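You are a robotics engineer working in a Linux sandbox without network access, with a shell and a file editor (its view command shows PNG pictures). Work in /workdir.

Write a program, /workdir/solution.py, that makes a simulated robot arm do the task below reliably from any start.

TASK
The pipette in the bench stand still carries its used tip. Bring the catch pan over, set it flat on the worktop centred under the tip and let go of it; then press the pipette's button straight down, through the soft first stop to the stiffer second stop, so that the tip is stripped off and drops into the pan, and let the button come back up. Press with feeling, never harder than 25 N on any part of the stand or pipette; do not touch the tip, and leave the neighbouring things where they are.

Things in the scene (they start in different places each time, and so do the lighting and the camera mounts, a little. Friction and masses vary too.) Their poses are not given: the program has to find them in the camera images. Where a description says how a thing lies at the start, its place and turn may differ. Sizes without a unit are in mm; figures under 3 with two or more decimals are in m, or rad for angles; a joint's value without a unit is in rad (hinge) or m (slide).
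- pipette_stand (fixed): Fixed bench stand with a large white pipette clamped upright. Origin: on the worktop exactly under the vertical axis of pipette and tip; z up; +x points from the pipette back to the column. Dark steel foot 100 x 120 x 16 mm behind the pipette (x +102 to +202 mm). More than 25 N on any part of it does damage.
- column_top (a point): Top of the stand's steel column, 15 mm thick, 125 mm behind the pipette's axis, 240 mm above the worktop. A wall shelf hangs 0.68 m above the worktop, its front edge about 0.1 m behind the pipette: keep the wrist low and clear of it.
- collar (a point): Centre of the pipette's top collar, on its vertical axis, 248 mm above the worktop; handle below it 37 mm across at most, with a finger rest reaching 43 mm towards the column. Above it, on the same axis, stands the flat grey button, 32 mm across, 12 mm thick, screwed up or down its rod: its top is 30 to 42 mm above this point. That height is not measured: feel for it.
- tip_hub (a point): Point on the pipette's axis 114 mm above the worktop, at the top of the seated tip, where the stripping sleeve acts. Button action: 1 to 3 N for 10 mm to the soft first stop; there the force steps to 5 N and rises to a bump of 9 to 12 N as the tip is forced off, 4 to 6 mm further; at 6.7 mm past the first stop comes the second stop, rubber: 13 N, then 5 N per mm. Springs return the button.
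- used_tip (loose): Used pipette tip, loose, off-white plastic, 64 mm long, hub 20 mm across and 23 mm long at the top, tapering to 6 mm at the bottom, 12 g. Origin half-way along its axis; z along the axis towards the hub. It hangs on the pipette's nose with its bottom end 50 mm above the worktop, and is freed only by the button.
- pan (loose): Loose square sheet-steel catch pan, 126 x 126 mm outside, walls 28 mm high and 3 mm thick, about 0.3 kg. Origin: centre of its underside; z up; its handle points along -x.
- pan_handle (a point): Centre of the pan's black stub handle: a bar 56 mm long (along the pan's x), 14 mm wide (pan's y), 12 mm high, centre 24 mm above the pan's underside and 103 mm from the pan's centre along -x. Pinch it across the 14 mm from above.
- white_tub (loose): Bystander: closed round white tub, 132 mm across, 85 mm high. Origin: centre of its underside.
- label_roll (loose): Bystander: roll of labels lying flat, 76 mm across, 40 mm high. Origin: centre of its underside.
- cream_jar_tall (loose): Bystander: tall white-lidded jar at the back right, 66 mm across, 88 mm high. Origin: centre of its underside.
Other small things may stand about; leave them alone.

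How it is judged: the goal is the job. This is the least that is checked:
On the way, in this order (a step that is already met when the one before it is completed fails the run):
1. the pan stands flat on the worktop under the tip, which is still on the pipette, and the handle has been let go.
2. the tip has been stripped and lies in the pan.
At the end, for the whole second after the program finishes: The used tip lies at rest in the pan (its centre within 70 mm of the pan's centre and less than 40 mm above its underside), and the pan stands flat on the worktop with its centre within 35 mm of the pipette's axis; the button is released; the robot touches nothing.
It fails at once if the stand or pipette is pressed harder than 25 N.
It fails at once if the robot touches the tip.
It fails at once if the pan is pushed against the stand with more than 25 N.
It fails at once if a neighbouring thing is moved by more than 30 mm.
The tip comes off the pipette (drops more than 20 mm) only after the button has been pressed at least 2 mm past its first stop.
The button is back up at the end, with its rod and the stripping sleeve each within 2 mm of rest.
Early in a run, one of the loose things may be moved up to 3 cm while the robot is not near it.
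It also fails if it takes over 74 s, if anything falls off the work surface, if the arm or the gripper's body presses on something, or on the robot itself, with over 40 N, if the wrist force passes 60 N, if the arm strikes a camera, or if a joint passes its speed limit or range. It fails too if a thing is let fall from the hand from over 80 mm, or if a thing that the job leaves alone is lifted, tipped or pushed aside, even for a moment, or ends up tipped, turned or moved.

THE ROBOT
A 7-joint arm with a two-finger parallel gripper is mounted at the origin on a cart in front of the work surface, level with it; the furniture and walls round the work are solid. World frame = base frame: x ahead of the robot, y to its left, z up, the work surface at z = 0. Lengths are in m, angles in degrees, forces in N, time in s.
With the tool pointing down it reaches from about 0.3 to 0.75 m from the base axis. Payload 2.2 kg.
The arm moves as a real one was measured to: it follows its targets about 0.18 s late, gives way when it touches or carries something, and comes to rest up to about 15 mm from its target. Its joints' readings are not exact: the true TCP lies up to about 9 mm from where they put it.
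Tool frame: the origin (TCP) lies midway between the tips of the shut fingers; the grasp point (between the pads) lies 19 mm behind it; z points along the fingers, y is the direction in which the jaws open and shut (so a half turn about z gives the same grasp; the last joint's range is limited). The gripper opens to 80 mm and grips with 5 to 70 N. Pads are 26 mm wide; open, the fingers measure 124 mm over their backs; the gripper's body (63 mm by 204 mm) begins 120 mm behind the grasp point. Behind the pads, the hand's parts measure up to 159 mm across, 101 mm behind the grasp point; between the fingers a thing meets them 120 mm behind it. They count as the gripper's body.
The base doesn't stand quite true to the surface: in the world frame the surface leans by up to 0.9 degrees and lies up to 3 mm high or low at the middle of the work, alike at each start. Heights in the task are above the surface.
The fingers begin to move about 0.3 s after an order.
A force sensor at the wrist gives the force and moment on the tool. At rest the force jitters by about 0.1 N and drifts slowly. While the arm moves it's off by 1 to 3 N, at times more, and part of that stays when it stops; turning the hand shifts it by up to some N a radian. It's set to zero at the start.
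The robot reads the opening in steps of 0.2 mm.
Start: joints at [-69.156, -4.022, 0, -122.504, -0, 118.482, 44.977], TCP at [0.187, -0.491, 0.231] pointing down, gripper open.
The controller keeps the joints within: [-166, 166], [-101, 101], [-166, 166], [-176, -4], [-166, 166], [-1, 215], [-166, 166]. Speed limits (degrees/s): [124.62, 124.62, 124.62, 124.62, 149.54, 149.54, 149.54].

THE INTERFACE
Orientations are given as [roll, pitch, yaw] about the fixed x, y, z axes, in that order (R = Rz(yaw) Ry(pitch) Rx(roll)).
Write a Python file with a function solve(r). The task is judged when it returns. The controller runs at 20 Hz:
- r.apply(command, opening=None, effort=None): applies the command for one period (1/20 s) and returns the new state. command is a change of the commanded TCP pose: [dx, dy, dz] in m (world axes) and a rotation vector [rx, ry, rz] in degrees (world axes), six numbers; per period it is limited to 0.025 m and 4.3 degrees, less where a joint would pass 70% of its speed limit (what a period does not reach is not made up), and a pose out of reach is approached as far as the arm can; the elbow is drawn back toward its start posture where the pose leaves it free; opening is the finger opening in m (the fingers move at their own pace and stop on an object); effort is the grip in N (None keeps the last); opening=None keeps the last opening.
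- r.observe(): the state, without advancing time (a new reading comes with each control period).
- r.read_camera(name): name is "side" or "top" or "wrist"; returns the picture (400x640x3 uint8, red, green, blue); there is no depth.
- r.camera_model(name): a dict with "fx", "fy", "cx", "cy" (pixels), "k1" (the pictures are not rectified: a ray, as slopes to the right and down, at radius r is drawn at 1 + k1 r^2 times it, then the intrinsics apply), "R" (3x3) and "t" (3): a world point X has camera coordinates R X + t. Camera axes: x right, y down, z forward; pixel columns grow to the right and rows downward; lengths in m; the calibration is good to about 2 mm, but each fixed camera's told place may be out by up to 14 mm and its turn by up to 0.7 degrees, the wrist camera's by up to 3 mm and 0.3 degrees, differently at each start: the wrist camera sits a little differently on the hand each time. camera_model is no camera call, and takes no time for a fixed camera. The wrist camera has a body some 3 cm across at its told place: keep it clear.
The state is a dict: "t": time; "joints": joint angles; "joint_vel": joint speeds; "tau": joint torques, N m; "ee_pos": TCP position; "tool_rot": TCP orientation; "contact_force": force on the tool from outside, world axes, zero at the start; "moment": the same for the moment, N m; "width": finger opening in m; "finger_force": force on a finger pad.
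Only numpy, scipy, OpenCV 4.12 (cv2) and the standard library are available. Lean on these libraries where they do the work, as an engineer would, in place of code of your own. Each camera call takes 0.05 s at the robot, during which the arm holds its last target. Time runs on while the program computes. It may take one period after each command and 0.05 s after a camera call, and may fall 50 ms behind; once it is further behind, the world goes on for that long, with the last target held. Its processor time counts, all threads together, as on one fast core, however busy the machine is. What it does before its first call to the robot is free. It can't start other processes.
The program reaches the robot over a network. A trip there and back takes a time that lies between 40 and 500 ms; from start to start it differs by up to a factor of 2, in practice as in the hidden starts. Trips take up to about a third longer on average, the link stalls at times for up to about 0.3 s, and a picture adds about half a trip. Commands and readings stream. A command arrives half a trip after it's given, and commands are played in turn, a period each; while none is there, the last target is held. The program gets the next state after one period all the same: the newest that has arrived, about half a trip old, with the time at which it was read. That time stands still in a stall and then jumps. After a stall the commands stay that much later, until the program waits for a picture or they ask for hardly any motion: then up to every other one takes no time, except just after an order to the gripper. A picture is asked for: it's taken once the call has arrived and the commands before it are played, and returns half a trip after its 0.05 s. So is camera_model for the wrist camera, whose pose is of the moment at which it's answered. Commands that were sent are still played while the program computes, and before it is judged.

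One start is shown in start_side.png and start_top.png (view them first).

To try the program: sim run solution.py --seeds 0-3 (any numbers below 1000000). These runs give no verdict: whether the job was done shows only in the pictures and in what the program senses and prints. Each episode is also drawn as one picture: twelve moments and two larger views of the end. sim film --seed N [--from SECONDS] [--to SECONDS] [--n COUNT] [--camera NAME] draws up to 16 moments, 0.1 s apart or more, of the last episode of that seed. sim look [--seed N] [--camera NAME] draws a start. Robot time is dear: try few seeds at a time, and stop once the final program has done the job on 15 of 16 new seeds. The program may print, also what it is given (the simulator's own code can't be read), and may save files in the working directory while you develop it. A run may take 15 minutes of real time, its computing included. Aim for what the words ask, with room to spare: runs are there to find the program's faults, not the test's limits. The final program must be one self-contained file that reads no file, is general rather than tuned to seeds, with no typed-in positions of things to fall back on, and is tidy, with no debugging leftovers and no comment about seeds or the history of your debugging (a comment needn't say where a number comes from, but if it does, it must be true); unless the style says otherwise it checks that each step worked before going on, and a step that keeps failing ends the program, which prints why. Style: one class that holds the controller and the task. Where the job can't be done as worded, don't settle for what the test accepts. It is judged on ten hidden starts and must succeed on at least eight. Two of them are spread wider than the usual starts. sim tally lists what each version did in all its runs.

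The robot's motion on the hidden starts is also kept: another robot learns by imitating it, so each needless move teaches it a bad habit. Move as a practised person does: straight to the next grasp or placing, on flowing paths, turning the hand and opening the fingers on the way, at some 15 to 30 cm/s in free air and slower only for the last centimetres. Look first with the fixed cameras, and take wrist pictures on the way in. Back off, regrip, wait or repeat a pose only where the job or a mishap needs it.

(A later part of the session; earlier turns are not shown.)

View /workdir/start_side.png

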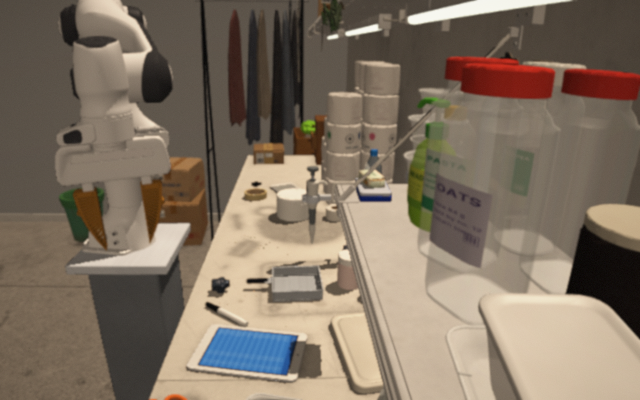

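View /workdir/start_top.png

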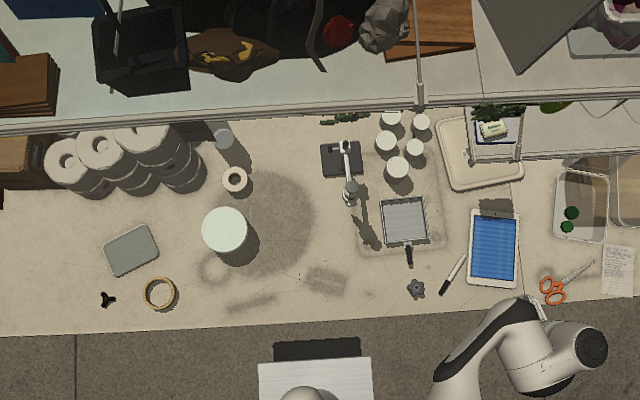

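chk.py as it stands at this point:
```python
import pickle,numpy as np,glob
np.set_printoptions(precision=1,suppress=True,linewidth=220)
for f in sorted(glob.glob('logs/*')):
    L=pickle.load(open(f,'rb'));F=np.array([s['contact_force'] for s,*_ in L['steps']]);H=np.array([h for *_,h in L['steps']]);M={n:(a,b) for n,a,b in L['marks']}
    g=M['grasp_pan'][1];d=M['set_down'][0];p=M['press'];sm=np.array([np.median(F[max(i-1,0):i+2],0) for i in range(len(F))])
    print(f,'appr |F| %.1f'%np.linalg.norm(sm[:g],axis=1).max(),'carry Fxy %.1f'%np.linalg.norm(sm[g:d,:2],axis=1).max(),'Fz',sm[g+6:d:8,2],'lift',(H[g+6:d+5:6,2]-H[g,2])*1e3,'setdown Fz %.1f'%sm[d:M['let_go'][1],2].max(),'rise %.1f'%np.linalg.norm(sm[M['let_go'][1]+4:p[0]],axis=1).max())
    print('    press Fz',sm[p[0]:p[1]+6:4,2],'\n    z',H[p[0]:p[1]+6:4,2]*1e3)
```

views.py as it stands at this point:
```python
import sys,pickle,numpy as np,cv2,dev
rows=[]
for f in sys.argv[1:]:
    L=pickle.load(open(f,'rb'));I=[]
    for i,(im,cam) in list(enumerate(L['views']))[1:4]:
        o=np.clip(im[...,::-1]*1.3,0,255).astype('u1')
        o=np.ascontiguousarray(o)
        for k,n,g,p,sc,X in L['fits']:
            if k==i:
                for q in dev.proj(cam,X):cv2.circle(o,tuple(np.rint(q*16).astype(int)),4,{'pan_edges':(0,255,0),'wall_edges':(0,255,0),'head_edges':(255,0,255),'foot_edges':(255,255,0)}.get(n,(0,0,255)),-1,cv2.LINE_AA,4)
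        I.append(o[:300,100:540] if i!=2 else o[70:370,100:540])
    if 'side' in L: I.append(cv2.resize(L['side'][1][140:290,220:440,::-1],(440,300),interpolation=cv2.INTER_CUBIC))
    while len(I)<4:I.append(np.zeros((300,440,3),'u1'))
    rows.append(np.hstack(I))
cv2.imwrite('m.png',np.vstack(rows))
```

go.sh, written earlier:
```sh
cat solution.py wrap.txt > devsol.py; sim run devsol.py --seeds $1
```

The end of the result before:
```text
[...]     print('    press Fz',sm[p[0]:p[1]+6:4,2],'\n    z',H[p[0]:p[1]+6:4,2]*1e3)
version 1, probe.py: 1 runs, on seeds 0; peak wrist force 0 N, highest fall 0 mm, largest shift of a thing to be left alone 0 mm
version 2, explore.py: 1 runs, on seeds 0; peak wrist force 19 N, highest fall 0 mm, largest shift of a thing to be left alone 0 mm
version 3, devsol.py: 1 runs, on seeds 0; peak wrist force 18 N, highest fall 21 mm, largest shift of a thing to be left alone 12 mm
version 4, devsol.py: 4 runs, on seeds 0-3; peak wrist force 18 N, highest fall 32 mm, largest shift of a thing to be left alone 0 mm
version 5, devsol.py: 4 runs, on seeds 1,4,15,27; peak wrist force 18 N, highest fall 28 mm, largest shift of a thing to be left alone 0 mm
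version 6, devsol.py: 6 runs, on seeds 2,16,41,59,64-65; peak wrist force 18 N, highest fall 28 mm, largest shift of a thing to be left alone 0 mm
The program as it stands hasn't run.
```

```bash
cd /workdir && sed -n 288,500p solution.py; cat wrap.txt; cat roll.py
```

```bash
cd /workdir && mv logs/* old/; bash go.sh 181,209,188 && python3 chk.py
```

```text
            creep += more
            self.step(adapt=(1, 1, 0, 0, 0, 0) if force[2] < 2 else 0)
        return "the second stop was not reached"

    def feeling_speed(self, spare_force):
        """A downward speed at which the commands whose effect is not yet felt cannot use up the spare force."""
        unfelt = self.past_aim(self.delay())[2] - self.aims[-1][2]
        return np.clip((spare_force / ARM_STIFFNESS - unfelt) / 0.15, 0, 0.025)

    # ------------------------------------------------------------------ control

    def tool_rotation(self):
        return Rotation.from_euler("xyz", self.state["tool_rot"], degrees=True).as_matrix()

    def hand_pose(self):
        roll, pitch, yaw = np.radians(self.state["tool_rot"])
        return np.array([*self.state["ee_pos"], yaw, -pitch, roll % (2 * np.pi) - np.pi])

    @staticmethod
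    def hand_rotation(pose):
        """Axes of the hand: x forward, y to its left, z up from the fingertips."""
        return Rotation.from_euler("ZYX", pose[..., 3:] * [1, -1, 1])

    def delay(self):
        """How many of the latest commands do not yet show in the readings."""
        return self.lag + self.stale + int(self.backlog)

    def past_aim(self, periods):
        return self.aims[max(0, len(self.aims) - 1 - periods)]

    def twist(self, start, end):
        return np.r_[(end - start)[:3], (self.hand_rotation(end) * self.hand_rotation(start).inv()).as_rotvec()]

    def joint_step(self, twist):
        """The joint motion that a small move will take, once the commands under way have been played."""
        joints = np.radians(self.state["joints"]) + np.sum(self.joint_steps[-self.delay():], axis=0)
        turns = Rotation.from_euler("XZ", np.c_[np.radians([link[2] for link in LINKS]), joints]).as_matrix()
        place, frame, places, axes = np.zeros(3), np.eye(3), [], []
        for (a, d, _), turn in zip(LINKS, turns):
            place, frame = place + a * frame[:, 0], frame @ turn
            place = place + d * frame[:, 2]
            places.append(place)
            axes.append(frame[:, 2])
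        jacobian = np.hstack([np.cross(axes, place - places), axes]).T
        return np.linalg.lstsq(jacobian, twist, rcond=2e-3)[0]

    def force(self, count=3):
        return np.median(self.forces[-count:], axis=0)

    def step(self, opening=None, effort=None, adapt=1):
        """Command the goal for one period, and learn the bias along the axes in adapt."""
        self.slack += (self.goal - self.last_goal)[:3]
        self.slack *= ARM_SLACK / max(np.linalg.norm(self.slack), ARM_SLACK)
        self.aims.append(self.goal + self.bias)
        command = self.aims[-1] + [*self.slack, 0, 0, 0]
        twist = self.twist(self.last_command, command)
        self.joint_steps.append(self.joint_step(twist))
        before = self.state["t"]
        self.state = self.r.apply([*twist[:3], *np.degrees(twist[3:])], opening=opening, effort=effort)
        self.last_goal, self.last_command = self.goal.copy(), command
        self.stale = self.stale + 1 if self.state["t"] == before else 0
        resting = np.abs(twist * POSE_SCALE).max() < 1e-4
        self.backlog = max(self.backlog - 0.5 * resting, self.stale)
        if self.stale:
            return
        self.forces.append(self.state["contact_force"])
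        due = np.array([self.past_aim(self.delay() + k) for k in (2, 0, -2)])
        error = (due.mean(0) - self.hand_pose() - self.bias) * POSE_SCALE
        # An error along the way the hand is moving may be mere lateness, so it is discounted.
        moving = (due[2] - due[0]) * POSE_SCALE
        error -= moving * (moving @ error) / (moving @ moving + 0.002 ** 2)
        self.bias += np.clip(0.1 * np.multiply(adapt, error), -0.001, 0.001) / POSE_SCALE

    def catch_up(self):
        """After a picture every command sent has been played."""
        self.state = self.r.observe()
        self.aims += [self.aims[-1]] * (self.lag + 2)
        self.joint_steps, self.stale, self.backlog = [np.zeros(7)], 0, 0

    def anchor(self):
        """Make the place where the hand has come to rest its goal, without changing the command."""
        self.goal, self.last_goal = self.hand_pose(), self.hand_pose()
        self.bias = self.aims[-1] - self.goal

    def wait_until(self, done, seconds):
        for _ in range(int(seconds / PERIOD)):
            if done():
                return True
            self.step(adapt=0)
        return done()

    def follow(self, path, gait, guard=None, lift=0.0, opening=None, shut_above=None, adapt=1):
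        """Glide along a path. Returns False if a force above the guard stopped the hand."""
        speed, joint_speed, landing = gait
        length = np.r_[0, np.cumsum(np.linalg.norm(np.diff(path, axis=0) * POSE_SCALE, axis=1) + 1e-9)]
        takeoff, lead = 0.5, 0.3 if lift else 0.0
        end = lead + max(length[-1] / speed + (takeoff + landing) / 2, 0.75 * (takeoff + landing))
        times = np.linspace(0, end, 200)
        covered = np.cumsum(self.ease((times - lead) / takeoff) * self.ease((end - times) / landing))
        poses = interp1d(length / length[-1], path, axis=0)(covered / covered[-1])
        poses[:, 2] += lift * self.ease(times / 0.4)
        pose_at = interp1d(times, poses, axis=0, bounds_error=False, fill_value=poses[-1])

        free, t, pace = self.force(6), 0.0, 1.0
        while t < end - PERIOD:
            # Near a singular posture a small move of the hand swings the elbow or wrist round: ease off there.
            swing = np.abs(self.joint_step(self.twist(pose_at(t), pose_at(t + PERIOD)))).max()
            pace = np.clip(PERIOD * joint_speed / (swing + 1e-9), 0.15, min(pace + 0.06, 1.0))
            t += pace * PERIOD
            self.goal = pose_at(t)
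            if shut_above is not None and self.goal[2] > shut_above:
                opening, shut_above = 0.0, None
            self.step(opening=opening, adapt=adapt)
            opening = None
            if guard and np.linalg.norm(self.force() - free) > guard:
                self.follow(self.curve([self.goal, self.hand_pose()]), AIR, adapt=0)
                return False
        return True

    @staticmethod
    def ease(u):
        return np.sin(np.pi / 2 * np.clip(u, 0, 1)) ** 2

    def look(self):
        """A wrist picture, taken as the hand comes to rest."""
        for _ in range(3):
            self.step(adapt=0)
        image = self.r.read_camera("wrist")
        self.catch_up()
        self.anchor()
        tool = self.tool_rotation()
        turn = self.cam_turn @ tool.T
        eye = self.state["ee_pos"] + tool @ self.cam_place
        return self.make_view(image, dict(self.wrist_cam, R=turn, t=-turn @ eye))

    # ------------------------------------------------------------------ planning

    @staticmethod
    def curve(controls, count=60):
        return BPoly(np.array(controls)[:, None], [0, 1])(np.linspace(0, 1, count))

    def grip_height(self):
        return FINGERTIP_ROOM + FINGERTIP_HALF * np.sin(self.lean)

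    def grip_pose(self, pan, height=0.0):
        spot = self.to_world(pan, GRIP_AT + [0, 0, self.grip_height() + height])
        return np.array([*spot, pan[3], self.lean, 0])

    def held_pan_pose(self, hand):
        return np.array([*self.to_world(hand[:4], -GRIP_AT - [0, 0, self.grip_height()]), hand[3]])

    def choose_lean(self):
        """Lean the hand further back only where that takes the gripper's body clear of the pipette."""
        obstacles, merits = self.obstacles(), []
        for lean in GRIP_LEANS:
            self.lean = lean
            descent = np.array([self.grip_pose(self.pan, height) for height in (0, NEAR_LOOK)])
            gap = min(self.clearance(descent, obstacles, GRIP_OPENING, False).min(), 0.02)
            merits.append(gap + min(self.elbow_room(descent).min() - 0.02, 0) - 0.02 * lean)
        self.lean = GRIP_LEANS[np.argmax(merits)]

    def obstacles(self):
        """What the hand must avoid, as balls [x, y, z, radius], and the pan, as posts [x, y, bottom, top, radius]."""
        foot = self.outline(*FOOT_X, FOOT_HALF, 0, 0, 0, 0.012, 0)[:, :2]
        balls = [[0, 0, z, 0.020] for z in np.arange(0.13, 0.29, 0.025)] + [[0, 0, 0.08, 0.012]]
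        balls += [[x, 0, CLAMP_Z - 0.006, 0.016] for x in (-0.02, 0.035, 0.065, 0.095, COLUMN_X)]
        balls += [[0.03, 0, 0.24, 0.014], [COLUMN_X, 0, COLUMN_HEIGHT, 0.01], [COLUMN_X, 0.04, CLAMP_Z, 0.014]]
        balls = np.array(balls + [[x, y, FOOT_HEIGHT, 0.002] for x, y in foot])
        posts = np.array([[0, 0, TIP_Z, BUTTON_Z, TIP_RADIUS], [COLUMN_X, 0, 0, COLUMN_HEIGHT, COLUMN_CAP]]
                         + [[x, y, 0, FOOT_HEIGHT, 0.002] for x, y in foot])
        balls[:, :3] = self.to_world(self.stand, balls[:, :3])
        posts[:, :2] = self.to_world(self.stand, posts[:, :3])[:, :2]
        for thing in self.things:
            (x, y, z, _), radius, height = thing["pose"], thing["radius"], thing["height"]
            balls = np.vstack([balls, [x, y, z + height - radius / 2, radius]])
            posts = np.vstack([posts, [x, y, 0, height, radius]])
        return balls, posts

    def clearance(self, path, obstacles, opening, with_pan):
        """The gap to each obstacle at each pose of a path. A path with the pan starts on the worktop."""
        balls, posts = obstacles
        half = opening / 2
        boxes = np.array([[0, 0, 0.025, 0.013, half + 0.022, 0.025],  # fingertips: centre, half sizes
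                          [0, 0, 0.095, 0.020, half + 0.040, 0.045],  # fingers
                          [0, 0, 0.177, 0.032, 0.102, 0.038],  # body
                          [0, 0, 0.300, 0.050, 0.050, 0.085],  # wrist
                          [*self.cam_place * [1, -1, -1], 0.016, 0.016, 0.016]])
        local = (balls[:, :3] - path[:, None, :3]) @ self.hand_rotation(path).as_matrix()
        gaps = self.box_distance(np.abs(local[:, :, None] - boxes[:, :3]) - boxes[:, 3:]).min(2) - balls[:, 3]
        if not with_pan:
            return gaps
        level = (posts[:, :3] - path[:, None, :3]) @ Rotation.from_euler("z", path[:, 3]).as_matrix() + GRIP_AT
        parts = np.array([[0, 0, PAN_HALF, PAN_HALF], [np.mean(HANDLE_X), 0, np.ptp(HANDLE_X) / 2, HANDLE_HALF]])
        beside = self.box_distance(np.abs(level[:, :, None, :2] - parts[:, :2]) - parts[:, 2:]).min(2) - posts[:, 4]
        underside = path[:, 2:3] - path[0, 2] + LIFT
        over = underside - posts[:, 3]
        under = (posts[:, 2] - underside - PAN_HEIGHT) * CARRY_MARGIN / LIFT  # passing the tip at LIFT is clear
        return np.hstack([gaps, np.maximum(beside, np.maximum(np.where(over > 0, over, 3 * over), under))])

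    @staticmethod
    def box_distance(beyond):
        return np.linalg.norm(np.maximum(beyond, 0), axis=-1) + np.minimum(beyond.max(-1), 0)

    def elbow_room(self, path):
        """How much nearer the wrist could come to the shoulder before the elbow is fully folded."""
        wrist = path[:, :3] + WRIST_BACK * self.hand_rotation(path).as_matrix()[:, :, 2]
        out = np.linalg.norm(wrist[:, :2], axis=1) - WRIST_OFFSET * np.cos(path[:, 4])
        return np.hypot(out, wrist[:, 2] - WRIST_OFFSET * np.sin(path[:, 4]) - SHOULDER_Z) - TIGHTEST_FOLD

    def path_costs(self, path, obstacles, opening, with_pan):
        """Residuals that favour a short path, clear of things and within the arm's reach."""
        gaps = self.clearance(path, obstacles, opening, with_pan).min(1)
        crowding = np.maximum(1 - gaps / (CARRY_MARGIN if with_pan else AIR_MARGIN), 0)


import pickle, time
_L = dict(steps=[], views=[], fits=[], marks=[])
def _patch():
    C = TipStripper
    st, mv, ft = C.step, C.make_view, C.fit
    def step(s, *a, **k):
        st(s, *a, **k); _L['steps'].append((s.state, s.goal.copy(), s.bias.copy(), s.hand_pose()))
    def make_view(s, im, cam):
        v = mv(s, im, cam); v['i'] = len(_L['views']); _L['views'].append((im, cam)); return v
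    def fit(s, v, model, g, *a, **k):
        p, sc = ft(s, v, model, g, *a, **k)
        e = model((s.eye_of(v['cam']) - p[:3]) @ s.yaw_matrix(p[3]))
        _L['fits'].append((v['i'], model.__name__, g, p, sc, s.to_world(p, e[:, :3])))
        if v['i'] and model.__name__ not in ('<lambda>','button_edges'):
            print('  fit', v['i'], model.__name__, (p*[1e3,1e3,1e3,57.3]).round(1), 'd', ((p-g)*[1e3,1e3,1e3,57.3]).round(1), round(sc, 2))
        return p, sc
    C.step, C.make_view, C.fit = step, make_view, fit
    def mark(n):
        f = getattr(C, n)
        def g(s, *a, **k):
            i = len(_L['steps']); out = f(s, *a, **k); _L['marks'].append((n, i, len(_L['steps'])))
            if n in ('grasp_pan', 'set_down', 'press', 'let_go'): print(' ', n, 't %.1f' % s.state['t'], out, (s.hand_pose()*[1e3,1e3,1e3,57.3,57.3,57.3]).round(1), 'w %.1f' % (1e3*s.state['width']), s.force().round(1))
            return out
        setattr(C, n, g)
    for n in ('grasp_pan', 'set_down', 'press', 'let_go', 'follow', 'look'): mark(n)
_patch()
def solve(r):
    np.set_printoptions(suppress=True)
    side = r.read_camera('side') if SIDE else None
    j = TipStripper(r); print('lag', j.lag)
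    try:
        j.run()
    except RuntimeError as e:
        print('Stopped', e)
    if SIDE: _L['side'] = (side, r.read_camera('side'), r.camera_model('side'), r.read_camera('wrist'), j.stand)
    name = 'logs/%d.pkl' % (time.time() * 1000 % 1e9); print(name)
    pickle.dump(_L, open(name, 'wb'))
SIDE = True
import subprocess,sys,cv2,numpy as np,os
def two(s,a,b,cam='side'):
    f=subprocess.run(f'sim film --seed {s} --from {a} --to {b} --n 2 --camera {cam}',shell=True,capture_output=True,text=True).stdout.split()[-1]
    im=cv2.imread(f);os.remove(f);return im[:,:600],im[:,600:]
if __name__=='__main__':
  rows=[]
  for a in sys.argv[1:]:
    s,T=a.split(':');T=float(T);I=[]
    for x,y in((4.0,3.3),(2.6,2.0),(1.5,1.0),(.5,0.02)):I+=two(s,T-x,T-y)
    rows.append(np.hstack([cv2.resize(i[230:300,220:340],None,fx=2,fy=2,interpolation=cv2.INTER_CUBIC) for i in I]))
  cv2.imwrite('m.png',np.vstack(rows))
```

```text
seed 181: ran (26.64 s, 1.02 s of it while the program computed)
  peaks (forces smoothed over 0.04 s; joint_speed as a share of its limit): {'wrist_N': 4.03, 'joint_speed': 0.69}
  printed:
    lag 5
      fit 1 pan_edges [587.7 213.1   4.5  22.1] d [ 14.9 -13.9   4.5   1.3] 0.7
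      fit 2 wall_edges [582.5 214.4   0.   20.6] d [  9.7 -12.6   0.   -1.5] 0.68
      fit 3 pan_edges [585.1 215.5   2.   22.3] d [-2.5  2.4 -2.5  0.1] 0.71
      fit 4 wall_edges [582.5 214.4   0.   20.5] d [ 0.   0.   0.  -1.7] 0.68
      grasp_pan t 9.6 None [495.1 180.5  33.5  21.3  36.6   1.3] w 10.1 [ 0.8 -0.1 -0.1]
      set_down t 13.4 True [411.7 124.8  31.9 -10.   36.3   1.9] w 8.0 [0.2 0.3 2.8]
      let_go t 14.2 None [411.3 123.1  30.  -11.3  36.8   2.2] w 23.7 [ 1.1 -0.3  0.2]
    placing the pan: the pan slipped out of the fingers
      fit 5 pan_edges [509.7 100.8   3.5  -9.9] d [ -4.6  -1.8 -12.3   1.3] 0.66
      fit 6 wall_edges [501.1 107.8  13.8 -11.8] d [-10.5   6.4   0.   -1.9] 0.39
      grasp_pan t 19.9 None [407.9 120.1   9.7  -9.2  13.6  -0.3] w 11.0 [0.4 0.1 0.7]
      set_down t 22.3 True [408.6 100.4   9.7 -11.   14.5  -0.3] w 11.0 [-0.1 -0.2  1. ]
      let_go t 22.8 None [410.7 103.    9.2 -10.9  15.2  -0.3] w 20.4 [ 0.8 -0.2  0. ]
      fit 7 head_edges [483.6  90.8 -10.3  -5.4] d [-26.4  10.5   0.    0.1] 0.22
    Stopped the wrist camera does not see the button
    logs/224837292.pkl
seed 209: ran (20.6 s, 0.92 s of it while the program computed)
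  peaks (forces smoothed over 0.04 s; joint_speed as a share of its limit): {'wrist_N': 17.04, 'joint_speed': 0.42}
  printed:
    lag 4
      fit 1 pan_edges [ 586.3 -259.5    3.4   28.2] d [ 0.4 15.   3.4  1.2] 0.56
      fit 2 wall_edges [ 585.4 -274.3    0.    26.4] d [-0.4  0.2  0.  -1.8] 0.64
      grasp_pan t 5.9 None [ 496.3 -312.1   13.1   28.4   14.2    0.1] w 11.0 [-0.8  0.4  0.2]
      set_down t 10.5 True [385.9 -43.3  11.8  59.6  13.9  -0.1] w 11.0 [-1.1 -0.9 -0.5]
      let_go t 11.0 None [389.8 -43.1  11.6  59.4  14.1  -0.3] w 22.8 [-0.4 -0.8  0.1]
      fit 3 head_edges [441.5  47.1   3.4  -9.1] d [-1.  -2.5  0.   1. ] 0.61
      fit 3 foot_edges [441.5  38.1   3.4  -7.8] d [-0.  -9.   0.   1.3] 0.67
      fit 3 wall_edges [439.9  39.1   1.9  60.7] d [-3.3  0.8 -1.5  1.3] 0.41
      press t 17.5 None [450.8  48.3 275.   29.   24.2  -0.1] w 0.4 [-4.3  0.9 16.3]
    logs/224832922.pkl
seed 188: ran (21.63 s, 0.92 s of it while the program computed)
  peaks (forces smoothed over 0.04 s; joint_speed as a share of its limit): {'wrist_N': 17.9, 'joint_speed': 0.42}
  printed:
    lag 4
      fit 1 pan_edges [652.4 180.6   4.2 -22.1] d [-9.7 23.9  4.2  2.5] 0.68
      fit 2 wall_edges [636.5 165.2   0.  -24.7] d [-25.6   8.5   0.   -2.6] 0.73
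      grasp_pan t 7.1 None [560.3 217.7  13.7 -21.7  14.7  -0.5] w 11.0 [-0.6  0.4  0. ]
      set_down t 11.4 True [433.9  22.4  13.8 -39.3  14.7  -0.2] w 11.0 [-1.2  0.4  2.1]
      let_go t 11.9 None [436.2  22.2  12.7 -39.4  14.9  -0.1] w 22.8 [-0.1  0.3  0.4]
      fit 3 head_edges [516.4 -55.8   4.2 -10.2] d [-2.4 -7.9  0.   1.3] 0.43
      fit 3 foot_edges [516.2 -65.4   4.2  -8.7] d [-0.2 -9.6  0.   1.5] 0.67
      fit 3 wall_edges [510.7 -52.3   7.  -40.6] d [-6.4  1.8  2.9 -1.2] 0.49
      press t 18.5 None [525.1 -58.  275.9 -28.   24.5   0.6] w 0.4 [-3.1 -0.2 17.5]
    logs/224835589.pkl
seed 181 drawn, picture: /workdir/pics/film_20_181.png
seed 188 drawn, picture: /workdir/pics/film_20_188.png
seed 209 drawn, picture: /workdir/pics/film_20_209.png
3 run
logs/224832922.pkl appr |F| 1.2 carry Fxy 2.2 Fz [-3.9 -3.9 -4.2 -4.4 -3.3 -4.1 -3.9 -4.1 -4.2] lift [ 3.  12.3  6.7  6.4  9.  11.  12.6 13.9 13.7 14.  17.1 15.9] setdown Fz 1.9 rise 2.0
    press Fz [-0.4 -0.2 -0.3 -0.   1.3  1.9  2.4  4.4  5.4  8.3 10.  12.3 13.8 15.7 16.3 16.5] 
    z [303.  302.1 301.  297.6 293.4 290.5 287.  283.8 282.3 280.6 279.4 276.2 275.6 275.2 275.  275. ]
logs/224835589.pkl appr |F| 2.7 carry Fxy 1.8 Fz [-3.2 -2.8 -2.2 -3.  -2.7 -3.1 -3.5 -3.1] lift [ 3.8 14.   7.2  7.4  9.3 10.9 12.4 13.8 16.9 20.7 14.2] setdown Fz 3.9 rise 1.7
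    press Fz [-0.2  0.   0.2 -0.1  1.7  1.8  2.2  4.2  5.7  9.  10.9 12.2 13.6 15.6 16.5 17.1 17.9 16.5] 
    z [307.  304.5 303.4 299.6 295.2 292.5 289.2 285.4 283.9 282.  281.  277.6 277.  276.6 276.2 276.  275.8 276.3]
Traceback (most recent call last):
  File "/workdir/chk.py", line 5, in <module>
    g=M['grasp_pan'][1];d=M['set_down'][0];p=M['press'];sm=np.array([np.median(F[max(i-1,0):i+2],0) for i in range(len(F))])
                                             ~^^^^^^^^^
KeyError: 'press'
```

View /workdir/pics/film_20_181.png

```bash
cd /workdir && cat show.py; python3 show.py logs/224837292.pkl 60 460 8; python3 views.py logs/224837292.pkl
```

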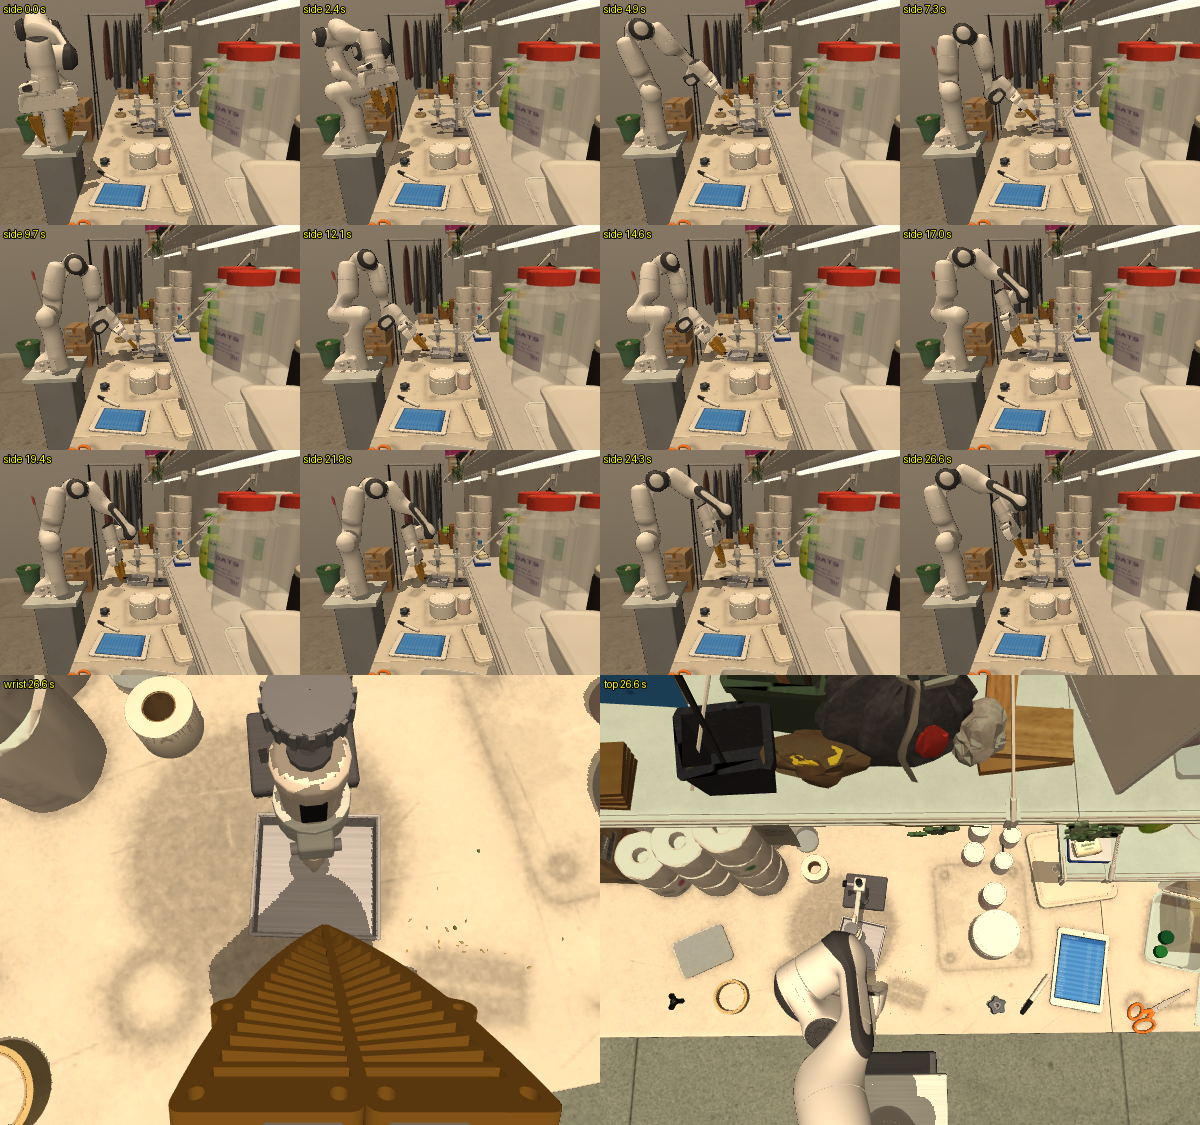

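```text
import sys,pickle,numpy as np,cv2,dev
np.set_printoptions(precision=1,suppress=True,linewidth=220)
L=pickle.load(open(sys.argv[1],'rb'));S=[1e3]*3+[57.3]*3
print(L['marks'])
a,b,c=map(int,sys.argv[2:5])
for i in range(a,min(b,len(L['steps'])),c):
    s,g,bi,h=L['steps'][i];print(i,'%.2f'%s['t'],g*S,'err',(h-g)*S,'b',(bi*S)[:3],'F',s['contact_force'],'w %.1f %.0f'%(s['width']*1e3,s['finger_force']))
[('follow', 0, 78), ('look', 78, 81), ('follow', 81, 118), ('look', 118, 121), ('follow', 121, 145), ('grasp_pan', 0, 158), ('follow', 158, 208), ('set_down', 208, 233), ('let_go', 233, 248), ('follow', 248, 310), ('look', 310, 313), ('follow', 313, 341), ('grasp_pan', 248, 354), ('follow', 354, 380), ('set_down', 380, 399), ('let_go', 399, 409), ('follow', 409, 448), ('look', 448, 451)]
60 3.92 [420.6 114.2 229.7   9.9  33.4  -0. ] err [-27.3 -49.6  22.   -6.5  -0.5  -0.1] b [-2.3 -2.3 -3.9] F [0.8 0.4 0.9] w 48.1 0
68 4.32 [456.3 169.7 195.8  17.6  36.7  -0. ] err [-30.3 -38.5  20.9  -4.4  -0.7  -0.5] b [-0.1 -1.5 -3.3] F [ 0.1 -0.4 -0.3] w 48.1 0
76 4.72 [474.5 189.6 174.4  20.8  38.   -0. ] err [-14.6  -8.3  11.2  -2.2  -0.3   1.8] b [ 2.5 -2.6 -2.6] F [0.3 0.6 0.7] w 48.1 0
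84 5.57 [468.  192.8 164.2  19.9  36.8   1. ] err [ 4.6 -5.2  1.  -0.1  0.1  0.1] b [ 5.3 -0.2  7.3] F [ 1. -0. -0.] w 48.1 0
92 5.97 [433.  235.4 139.7  21.1  37.5   0.5] err [ 23.3 -12.9  25.7   1.7  -0.   -0.5] b [ 3.3 -1.8  5.4] F [ 1.8  0.6 -0.3] w 48.1 0
100 6.37 [441.1 224.6 111.9  21.7  37.8   0.2] err [-3.5  6.2 20.   1.   0.  -0.9] b [ 1.9 -3.3  3.4] F [ 0.2  0.5 -0.2] w 48.1 0
108 6.77 [469.2 194.8  86.6  22.   37.9   0.1] err [-15.4  14.9  18.2   0.5  -0.1  -0.8] b [-0.3 -0.5  0.6] F [ 1.   0.5 -0.1] w 48.1 0
116 7.17 [490.3 173.7  73.8  22.1  38.    0. ] err [-16.4   2.9   5.4   0.   -0.3  -0.4] b [2.4 2.6 0.5] F [ 1.6 -0.3  0.3] w 48.1 0
124 7.78 [487.9 169.9  69.6  21.9  37.7  -0.3] err [ 0.8 -0.4  2.2 -0.1  0.  -0. ] b [5.  7.4 2.5] F [ 1.1  0.3 -0.1] w 48.1 0
132 8.18 [488.  175.5  41.1  22.3  38.   -0. ] err [-3.8  2.4 21.8  0.1 -0.1  0.2] b [5.7 6.1 2. ] F [ 0.7 -0.2  0.1] w 48.1 0
140 8.58 [488.  175.7  17.9  22.3  38.   -0. ] err [ 0.9  4.9 21.5 -1.5 -1.3  1.5] b [7.1 2.6 2. ] F [1.  0.1 0.6] w 48.1 0
148 9.12 [488.  175.7  16.3  22.3  38.   -0. ] err [ 7.1  4.8 17.2 -1.  -1.4  1.3] b [5.2 2.3 1.7] F [ 0.8 -0.2  0.2] w 48.1 0
156 9.53 [488.  175.7  16.3  22.3  38.   -0. ] err [ 7.1  4.8 17.2 -1.  -1.4  1.3] b [5.2 2.3 1.7] F [ 0.8 -0.1 -0.1] w 14.0 0
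164 10.03 [495.  180.5  44.1  21.3  36.6   1.3] err [ 1.4  0.2 -8.1  0.1  0.2 -0.1] b [-2.2 -2.5 -9. ] F [ 0.9 -0.  -1.5] w 7.9 70
172 10.34 [459.  187.4  44.5  18.7  36.6   1.3] err [41.5 -4.7  4.3  3.2  0.5 -0.6] b [ -4.1  -3.2 -10.4] F [ 2.   0.6 -1.1] w 7.9 70
180 10.83 [419.3 187.6  44.5  12.2  36.6   1.3] err [49.2 -0.1 -3.4  7.5 -0.6 -0.5] b [-4.3 -4.3 -8.9] F [ 2.   0.3 -1.3] w 7.9 70
188 11.22 [404.7 170.9  44.5   2.8  36.6   1.3] err [42.6 11.7 -4.4 15.6 -1.1 -2.5] b [-4.7 -1.1 -7.1] F [ 1.   0.3 -1.7] w 7.9 70
196 11.62 [405.  135.   44.5  -8.6  36.6   1.3] err [31.1 38.9  1.7 20.1 -0.3 -1.3] b [-12.6   5.6  -8.5] F [ 0.4  0.6 -1. ] w 7.9 70
204 12.03 [402.3 114.4  44.5 -13.4  36.6   1.3] err [28.2 31.2  3.2 13.7  0.  -0.6] b [-20.6  12.1  -9.3] F [ 1.3  0.2 -1.4] w 7.9 70
212 12.43 [402.1 113.7  38.2 -13.5  36.6   1.3] err [17.6 16.1  8.8  8.1  0.1 -0.4] b [-19.9  10.7  -9.7] F [ 0.8 -0.2 -1.7] w 7.9 70
220 12.83 [402.1 113.7  32.5 -13.5  36.6   1.3] err [13.  15.9  8.7  6.1 -0.3  0.3] b [-26.4   4.4  -9.7] F [ 0.9  0.4 -1. ] w 7.9 70
228 13.22 [402.1 113.7  25.9 -13.5  36.6   1.3] err [ 9.6 10.5  6.1  4.5 -0.6  0.1] b [-26.3   2.8  -9.7] F [0.9 0.1 0.6] w 8.0 70
236 13.62 [402.1 113.7  25.3 -13.5  36.6   1.3] err [ 9.8 11.   6.3  2.9 -0.   0.9] b [-28.8  -0.   -9.7] F [-0.2  1.1  3.9] w 8.0 70
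244 14.03 [402.1 113.7  25.3 -13.5  36.6   1.3] err [ 9.6 10.9  5.8  2.3  0.2  1.1] b [-28.8  -0.   -9.7] F [1.1 1.1 3.8] w 10.8 23
252 14.43 [404.9 115.3  34.5 -13.4  35.3   1.2] err [ 5.9  4.6 -6.5  2.2  1.5  0.4] b [-32.4  -2.9 -17. ] F [0.7 0.  0.2] w 46.8 0
260 14.82 [407.7 118.9  52.7 -13.1  32.    1. ] err [  3.3  -9.5 -19.2   0.3   4.6  -0.6] b [-35.5  -2.8 -17. ] F [ 0.9  0.  -0.3] w 48.1 0
268 15.22 [407.1 121.7  64.3 -12.8  28.9   0.8] err [  1.9 -12.1  -9.6  -1.2   4.9  -0.7] b [-36.2   0.5 -19.5] F [ 1.  -0.3  0.1] w 48.1 0
276 15.62 [404.9 123.8  72.  -12.5  26.    0.7] err [ -4.7  -6.7 -11.5  -1.    3.6  -0.1] b [-33.7   2.4 -19.4] F [0.3 0.3 0.1] w 48.1 0
284 16.02 [402.3 125.5  77.3 -12.2  23.1   0.5] err [ -6.7  -0.7 -15.7  -0.7   2.7   0.5] b [-29.4   2.3 -16.3] F [ 0.7  0.  -0.1] w 48.1 0
292 16.43 [400.2 126.4  80.6 -11.9  20.2   0.3] err [  0.3   3.4 -10.9  -0.9   3.    1.8] b [-28.2   0.3 -13.5] F [0.7 0.2 0.1] w 48.1 0
300 16.82 [401.9 125.9  81.9 -11.5  16.3   0.1] err [-1.7  4.6 -3.9 -0.9  4.4  1.9] b [-28.3  -1.3 -12.3] F [ 0.2 -0.1  0.1] w 48.1 0
308 17.23 [411.2 123.1  80.9 -11.3  14.    0. ] err [-7.   6.7  7.9 -0.7  3.7  2.4] b [-30.   -2.5 -14. ] F [ 0.7 -0.1  0.1] w 48.1 0
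316 17.93 [415.9 120.9  82.6 -11.5  16.    1.3] err [-0.6  2.4  0.   0.2 -0.2 -0.1] b [-35.5  -1.1 -17.6] F [0.9 0.  0.3] w 48.1 0
324 18.32 [408.4 119.3  55.9 -10.3  14.4   0.3] err [ 3.   2.6 18.9 -0.8  0.6  0.2] b [-34.8  -2.2 -17.5] F [ 0.6 -0.1  0.1] w 48.1 0
332 18.73 [406.3 118.9  23.2  -9.9  14.    0. ] err [ 0.3  3.5 18.4 -0.4 -0.4 -0.1] b [-34.2  -3.7 -17.7] F [ 0.6 -0.4  0.3] w 48.1 0
340 19.12 [406.3 118.9  13.6  -9.9  14.    0. ] err [-0.2  2.4  0.1  0.7 -0.9 -0.1] b [-34.   -5.8 -17.4] F [ 0.6 -0.1 -0.2] w 48.1 0
348 19.68 [406.3 118.9  13.6  -9.9  14.    0. ] err [ 1.   1.5 -3.3  0.8 -0.5 -0.4] b [-34.   -5.9 -17.3] F [0.5 0.  0. ] w 33.8 0
356 20.18 [407.9 120.1  13.1  -9.2  13.6  -0.3] err [ 0.5  0.5 -3.4  0.   0.1  0.1] b [-35.8  -7.2  -6.8] F [ 1.6 -1.   1.6] w 11.0 70
364 20.57 [407.7 117.5  20.7  -9.5  13.6  -0.3] err [-3.6  2.7 -0.9 -0.3 -0.7  0.1] b [-34.   -7.8  -7. ] F [ 0.7 -0.1 -2.8] w 11.0 70
372 20.97 [406.4 103.8  20.7 -10.8  13.6  -0.3] err [-2.1  5.9  0.7 -0.1 -0.8 -0.1] b [-32.9  -8.   -8. ] F [ 0.1  0.8 -2.4] w 11.0 70
380 21.38 [407.  100.7  19.5 -11.2  13.6  -0.3] err [-2.2 -4.7 -0.3  0.4 -0.8 -0.6] b [-31.1  -6.5  -7.5] F [ 0.6 -0.1 -2.6] w 11.0 70
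388 21.77 [407.  100.7   9.5 -11.2  13.6  -0.3] err [ 1.5 -3.9  6.8  0.3  0.2 -0.2] b [-31.7  -4.1  -7.5] F [ 0.8 -0.2 -2.5] w 11.0 70
396 22.17 [407.  100.7   1.7 -11.2  13.6  -0.3] err [ 0.9 -0.6  8.4  0.2  0.7 -0. ] b [-32.2  -3.5  -7.5] F [ 0.4 -0.2 -2.5] w 11.0 70
404 22.57 [407.  100.7  -0.1 -11.2  13.6  -0.3] err [ 3.   0.8  9.4  0.2  1.4 -0.2] b [-32.4  -3.5  -7.5] F [ 0.6 -1.   1.3] w 11.0 70
412 22.97 [407.  100.7   6.9 -11.2  13.6  -0.3] err [4.8 2.7 0.8 0.2 1.7 0.1] b [-33.8  -4.5 -16.4] F [0.5 0.2 0.8] w 40.0 0
420 23.37 [408.2 100.5  74.  -11.2  13.9  -0.2] err [ -9.8   2.7 -50.6  -0.7  -0.5  -0.1] b [-32.7  -6.2 -16.2] F [ 0.   0.8 -0.3] w 48.1 0
428 23.77 [412.8  99.5 161.2 -11.2  15.   -0.2] err [ -6.1  -1.4 -72.5  -1.1  -1.   -0. ] b [-30.8  -5.3 -16.3] F [ 0.1  0.1 -0.2] w 38.7 0
436 24.17 [424.6  97.2 266.2 -11.2  17.9  -0.1] err [ -11.6   -6.6 -139.6   -0.4   -2.    -0. ] b [-31.8  -1.5 -16. ] F [ 0.2  0.6 -1.5] w 1.5 0
444 24.57 [440.3  94.  313.5 -11.2  21.8  -0. ] err [ -11.2   -5.  -132.3    0.     0.5    1.6] b [-38.6   2.  -12.9] F [0.3 0.3 0.8] w 0.4 0
```

```bash
cd /workdir && python3 -c "
import pickle,numpy as np
np.set_printoptions(precision=1,suppress=True,linewidth=220)
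L=pickle.load(open('logs/224837292.pkl','rb'))
for i in list(range(70,420,10))+list(range(410,451,2)):
    s,g,b,h=L['steps'][i];print(i,'%.2f'%s['t'],np.array(s['joints']),g[:3]*1e3,h[:3]*1e3, np.array(s['joint_vel']))
"
```

```text
70 4.42 [   4.8  -36.3   26.  -171.1   39.9  171.6   23.2] [464.3 179.3 186.8] [434.4 146.9 208.7] [ 29.3  54.1 -16.9  14.3  14.9  45.4 -26.4]
80 4.92 [  27.2  -15.8    5.2 -164.3   44.8  187.2   11.3] [474.6 189.7 174.3] [469.6 186.1 168.7] [ 12.4  15.9 -11.9   5.8   0.    8.8  -2.8]
90 5.87 [  24.8  -14.5   10.5 -163.7   44.8  187.9   12.5] [436.4 232.2 147.6] [465.7 204.8 166.1] [-18.7  -0.1  42.2  -0.5  -0.    2.2  17.4]
100 6.37 [  32.1   -8.6    8.5 -167.9   34.6  198.6   26.9] [441.1 224.6 111.9] [437.6 230.8 131.9] [ 11.6  18.3 -34.1  -6.  -54.3  19.2  34.7]
110 6.87 [  31.7   -0.4   -4.  -168.5    8.5  206.1   41.3] [477.7 186.2  81.1] [457.3 203.1  98. ] [-14.   17.4 -16.9   0.1 -52.5  15.8  24.6]
120 7.37 [  23.9    7.2   -7.8 -165.3   -7.6  210.2   47.7] [490.4 173.5  73.7] [484.8 168.9  73. ] [-4.5  7.  -0.   5.9 -6.3  1.4  2.9]
130 8.08 [  23.7    8.9   -7.3 -164.5   -8.1  211.5   48. ] [488.  175.1  50. ] [486.6 173.4  68. ] [-1.3  9.7  5.2  0.5 -0.1 10.  -0. ]
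140 8.58 [   8.1   15.3   10.  -161.9   -2.2  213.6   42.8] [488.  175.7  17.9] [488.9 180.6  39.4] [-12.5  10.    9.7   7.2   3.4   0.4  -8.5]
150 9.22 [   6.9   17.1   11.  -160.6   -1.8  213.8   41.4] [488.  175.7  16.3] [495.1 180.5  33.5] [-0.1  0.1  0.   0.   0.   0.1 -0. ]
160 9.82 [   6.9   17.1   11.  -160.6   -1.8  213.8   41.4] [495.1 180.5  36.9] [495.1 180.4  33.5] [ 0.   0.  -0.  -0.   0.1 -0.1 -0. ]
170 10.33 [   6.5   14.3   11.6 -160.6   -1.7  211.6   41.4] [473.4 185.   44.5] [500.6 182.6  48.6] [-0.  -3.5  3.3 -2.3  4.1  0.4 -0. ]
180 10.83 [  12.7   13.2   10.8 -164.5    6.   213.7   41.5] [419.3 187.6  44.5] [468.5 187.5  41.1] [ 50.5  -5.1 -31.  -12.   24.5   6.4   2.4]
190 11.32 [  52.1   12.   -24.1 -168.4    6.6  214.3   51.3] [404.2 163.6  44.5] [445.2 180.5  42.3] [ 85.2  -0.  -79.9  -7.3  -2.4   0.1  27.5]
200 11.83 [  71.    12.   -36.5 -170.7   19.2  214.1   57. ] [403.6 120.4  44.5] [433.8 160.7  47.7] [17.2  0.  -2.3 -1.4 42.5 -3.6  0.5]
210 12.32 [  77.4   12.   -37.1 -171.4   35.2  212.8   57. ] [402.1 113.7  40.7] [422.3 131.2  47.1] [ 8.2 -0.1  0.  -1.7 16.3 -0.1  0. ]
220 12.83 [  79.1   13.3  -37.1 -171.7   36.4  212.7   60.4] [402.1 113.7  32.5] [415.1 129.6  41.3] [ 0.   8.3  0.  -0.  -8.2  0.1 14.8]
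230 13.32 [  79.5   16.   -37.1 -171.7   35.2  212.9   65. ] [402.1 113.7  25.5] [411.7 124.7  32. ] [ 1.7  2.2 -0.1 -0.  -0.   1.8  6.6]
240 13.83 [  79.9   17.1  -36.8 -171.7   35.2  213.8   67.4] [402.1 113.7  25.3] [411.8 124.6  31.3] [ 0.8  1.4  0.  -0.   0.   0.4  2.6]
250 14.33 [  80.    18.   -36.8 -171.7   35.2  213.8   68.1] [402.9 114.1  27.8] [410.9 120.6  28.4] [-0.   2.  -0.  -0.   0.  -0.1  0.9]
260 14.82 [  88.8   18.   -44.5 -171.4   39.6  210.    66.7] [407.7 118.9  52.7] [411.  109.4  33.5] [ 40.2 -13.  -29.4   4.1  47.7 -19.7 -37.7]
270 15.33 [ 105.5   10.2  -57.7 -165.5   71.8  201.1   34.8] [406.6 122.2  66.4] [406.8 111.7  57.5] [ 16.6 -11.7 -14.5  17.9  72.  -11.8 -77.6]
280 15.83 [  99.     6.8  -52.9 -155.4  106.6  198.9   -5. ] [403.6 124.7  75. ] [396.3 120.7  61.1] [-44.3  -4.4  33.5  22.6  65.9   0.1 -81.5]
290 16.32 [  76.4    5.1  -37.5 -145.6  133.6  199.7  -40.5] [400.6 126.3  79.9] [399.4 129.3  67. ] [-37.9  -2.7  23.8  15.3  41.6   5.3 -57.3]
300 16.82 [  62.3    4.5  -29.3 -139.6  150.7  203.   -63.8] [401.9 125.9  81.9] [400.2 130.5  77.9] [-22.5   0.   10.6  10.8  33.    7.5 -44.1]
310 17.33 [  40.     5.1  -13.3 -133.6  162.9  207.4  -82.4] [411.3 123.1  80.9] [409.6 127.1  90.6] [-64.    6.5  54.8  11.6   3.3   6.3 -14.5]
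320 18.12 [  30.2    8.    -4.7 -131.   163.4  208.7  -84.5] [412.7 120.2  72.1] [415.  123.1  81.8] [-0.1  2.1  0.1  0.   0.   0.   0.1]
330 18.62 [  29.8   12.1   -4.1 -131.   163.4  206.7  -84.5] [406.4 118.9  30. ] [407.  122.2  51.1] [ -1.1  12.2   0.3  -0.1  -0.  -10.2   0. ]
340 19.12 [  27.9   16.8   -2.3 -131.1  161.6  202.4  -83.6] [406.3 118.9  13.6] [406.1 121.3  13.7] [ -6.8   3.8   8.9  -1.2 -13.6  -3.5  11.9]
350 19.78 [  23.4   17.1    4.1 -132.   154.1  202.1  -75.4] [406.3 118.9  13.6] [407.6 120.4  10.1] [-11.1   0.   14.   -1.7 -12.6   0.1  13.3]
360 20.37 [  16.4   16.9   12.1 -132.6  150.   203.1  -71.1] [407.9 120.1  20.3] [405.2 121.7  12.1] [-16.2  -3.2  16.5   0.    0.1   7.   -0.1]
370 20.88 [  12.1   15.6   15.5 -132.8  150.   204.7  -71.1] [406.3 106.5  20.7] [405.5 114.3  22.5] [-5.   0.   0.1 -2.3 -0.3 -0.1 -0. ]
380 21.38 [   9.3   15.6   16.6 -133.8  148.3  204.4  -70.9] [407.  100.7  19.5] [404.8  96.   19.2] [-4.6  0.1  4.  -0.8 -4.7 -1.2  2.8]
390 21.87 [   8.9   15.7   18.3 -135.4  142.9  202.8  -64.4] [407.  100.7   8. ] [408.7  97.5  15.1] [  0.9   0.4   3.4  -4.  -13.2  -3.1  17.5]
400 22.37 [   9.    16.3   20.2 -136.7  136.6  202.2  -56.4] [407.  100.7  -0.1] [409.4 100.6   9.6] [ -0.    0.6   3.5  -2.8 -12.5  -0.3  15.4]
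410 22.87 [   7.2   16.5   23.2 -137.7  132.2  202.1  -51.3] [407.  100.7   0.8] [410.8 103.9   8.8] [-6.3  0.9  7.6 -1.2 -6.  -0.1  6.2]
410 22.87 [   7.2   16.5   23.2 -137.7  132.2  202.1  -51.3] [407.  100.7   0.8] [410.8 103.9   8.8] [-6.3  0.9  7.6 -1.2 -6.  -0.1  6.2]
412 22.97 [   6.9   16.6   23.5 -137.9  131.1  202.   -50.1] [407.  100.7   6.9] [411.8 103.4   7.7] [ -0.1   2.9   0.1  -3.8 -20.5  -4.4  20.6]
414 23.07 [   6.5   16.9   24.1 -138.1  129.9  201.9  -49. ] [407.1 100.7  20.7] [412.3 103.6   6.1] [-14.   -0.6  16.2  -0.1   0.6   1.9   0.1]
416 23.17 [   3.9   16.8   26.8 -138.1  130.1  202.7  -49.1] [407.3 100.6  37.8] [409.8 104.8   8.1] [-33.8  -0.3  34.8   0.   10.   11.5  -8.6]
418 23.27 [   0.1   16.5   30.6 -137.9  132.5  204.1  -51.4] [407.7 100.6  55.4] [402.8 104.4  12.5] [-41.2  -6.3  37.4   4.3  34.9  17.6 -37.1]
420 23.37 [  -4.1   15.5   34.1 -137.2  136.6  206.   -56. ] [408.2 100.5  74. ] [398.4 103.2  23.4] [-41.8 -13.8  33.1   9.7  45.4  19.6 -52. ]
422 23.48 [  -8.5   13.7   37.4 -135.9  141.6  208.1  -62. ] [408.9 100.3  93.5] [399.1 101.4  41.3] [-38.5 -19.2  26.7  13.   47.6  19.8 -57.3]
424 23.57 [ -11.5   11.9   39.4 -134.8  145.5  209.7  -66.7] [409.9 100.1 114.4] [402.7  99.6  57.9] [-26.9 -18.6  16.2  10.4  33.2  12.8 -42.6]
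426 23.67 [ -14.    10.2   40.8 -133.8  148.9  211.   -71. ] [411.1  99.9 136.6] [406.1  98.4  73.1] [-22.2 -16.8  13.3  10.5  36.9  15.2 -44.6]
428 23.77 [ -15.4    8.4   41.3 -132.6  153.   212.8  -75.9] [412.8  99.5 161.2] [406.7  98.1  88.7] [  0.5 -19.8 -12.3  13.2  46.1  18.1 -53.5]
430 23.87 [ -13.6    6.4   38.1 -131.5  157.1  214.1  -80.8] [415.   99.1 188. ] [408.4  96.4 103. ] [ 36.3 -18.7 -50.1   7.3  33.7   7.6 -41.6]
432 23.98 [  -8.1    4.7   31.3 -131.1  160.1  214.5  -84.5] [417.6  98.6 214.7] [410.6  93.1 112.5] [ 62.7 -13.5 -72.5   0.7  21.3   1.  -27.6]
434 24.07 [  -2.     3.5   24.5 -131.1  161.8  214.5  -86.8] [420.8  97.9 241.2] [411.3  91.2 118. ] [ 61.3 -12.3 -68.   -0.1  16.8   1.4 -22.9]
436 24.17 [   2.7    2.1   19.2 -131.1  163.1  214.7  -88.6] [424.6  97.2 266.2] [413.   90.6 126.6] [ 46.5 -16.1 -51.    0.    9.3   2.7 -14.9]
438 24.27 [   6.9    0.2   14.7 -131.1  163.7  215.1  -89.8] [428.8  96.3 287.2] [417.4  89.4 140.6] [ 27.9 -19.9 -29.7  -0.2   2.9   3.3  -7.7]
440 24.37 [   8.6   -1.8   12.8 -131.3  163.9  215.1  -90.4] [433.2  95.5 302.3] [422.2  89.6 154.3] [ 11.  -21.9 -11.7  -2.2   1.1  -0.   -4.7]
442 24.47 [   9.1   -3.9   12.3 -131.5  163.9  215.1  -90.8] [437.4  94.6 310.9] [426.3  89.4 168.8] [ -0.  -20.8  -0.9  -3.1   0.5  -0.   -3.5]
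444 24.57 [   9.1   -5.8   12.3 -131.8  164.   215.1  -91.1] [440.3  94.  313.5] [429.2  89.1 181.2] [ -0.1 -16.9  -0.1  -2.7   0.1  -0.1  -2. ]
446 24.67 [   8.8   -7.3   12.5 -132.   164.   215.1  -91.2] [441.3  93.8 313.7] [431.2  88.6 190.7] [ -6.9 -11.8   6.3  -1.6  -0.    0.   -1.5]
448 24.77 [   7.8   -8.1   13.5 -132.1  164.   215.1  -91.3] [441.4  93.8 313.7] [432.8  87.9 196.8] [-12.3  -6.   12.2  -0.4   0.1   0.   -0.5]
450 24.87 [   6.8   -8.5   14.5 -132.2  164.   215.1  -91.4] [441.4  93.8 313.7] [433.4  87.5 199.1] [-6.7 -1.2  7.  -0.6  0.2  0.1  0. ]
```

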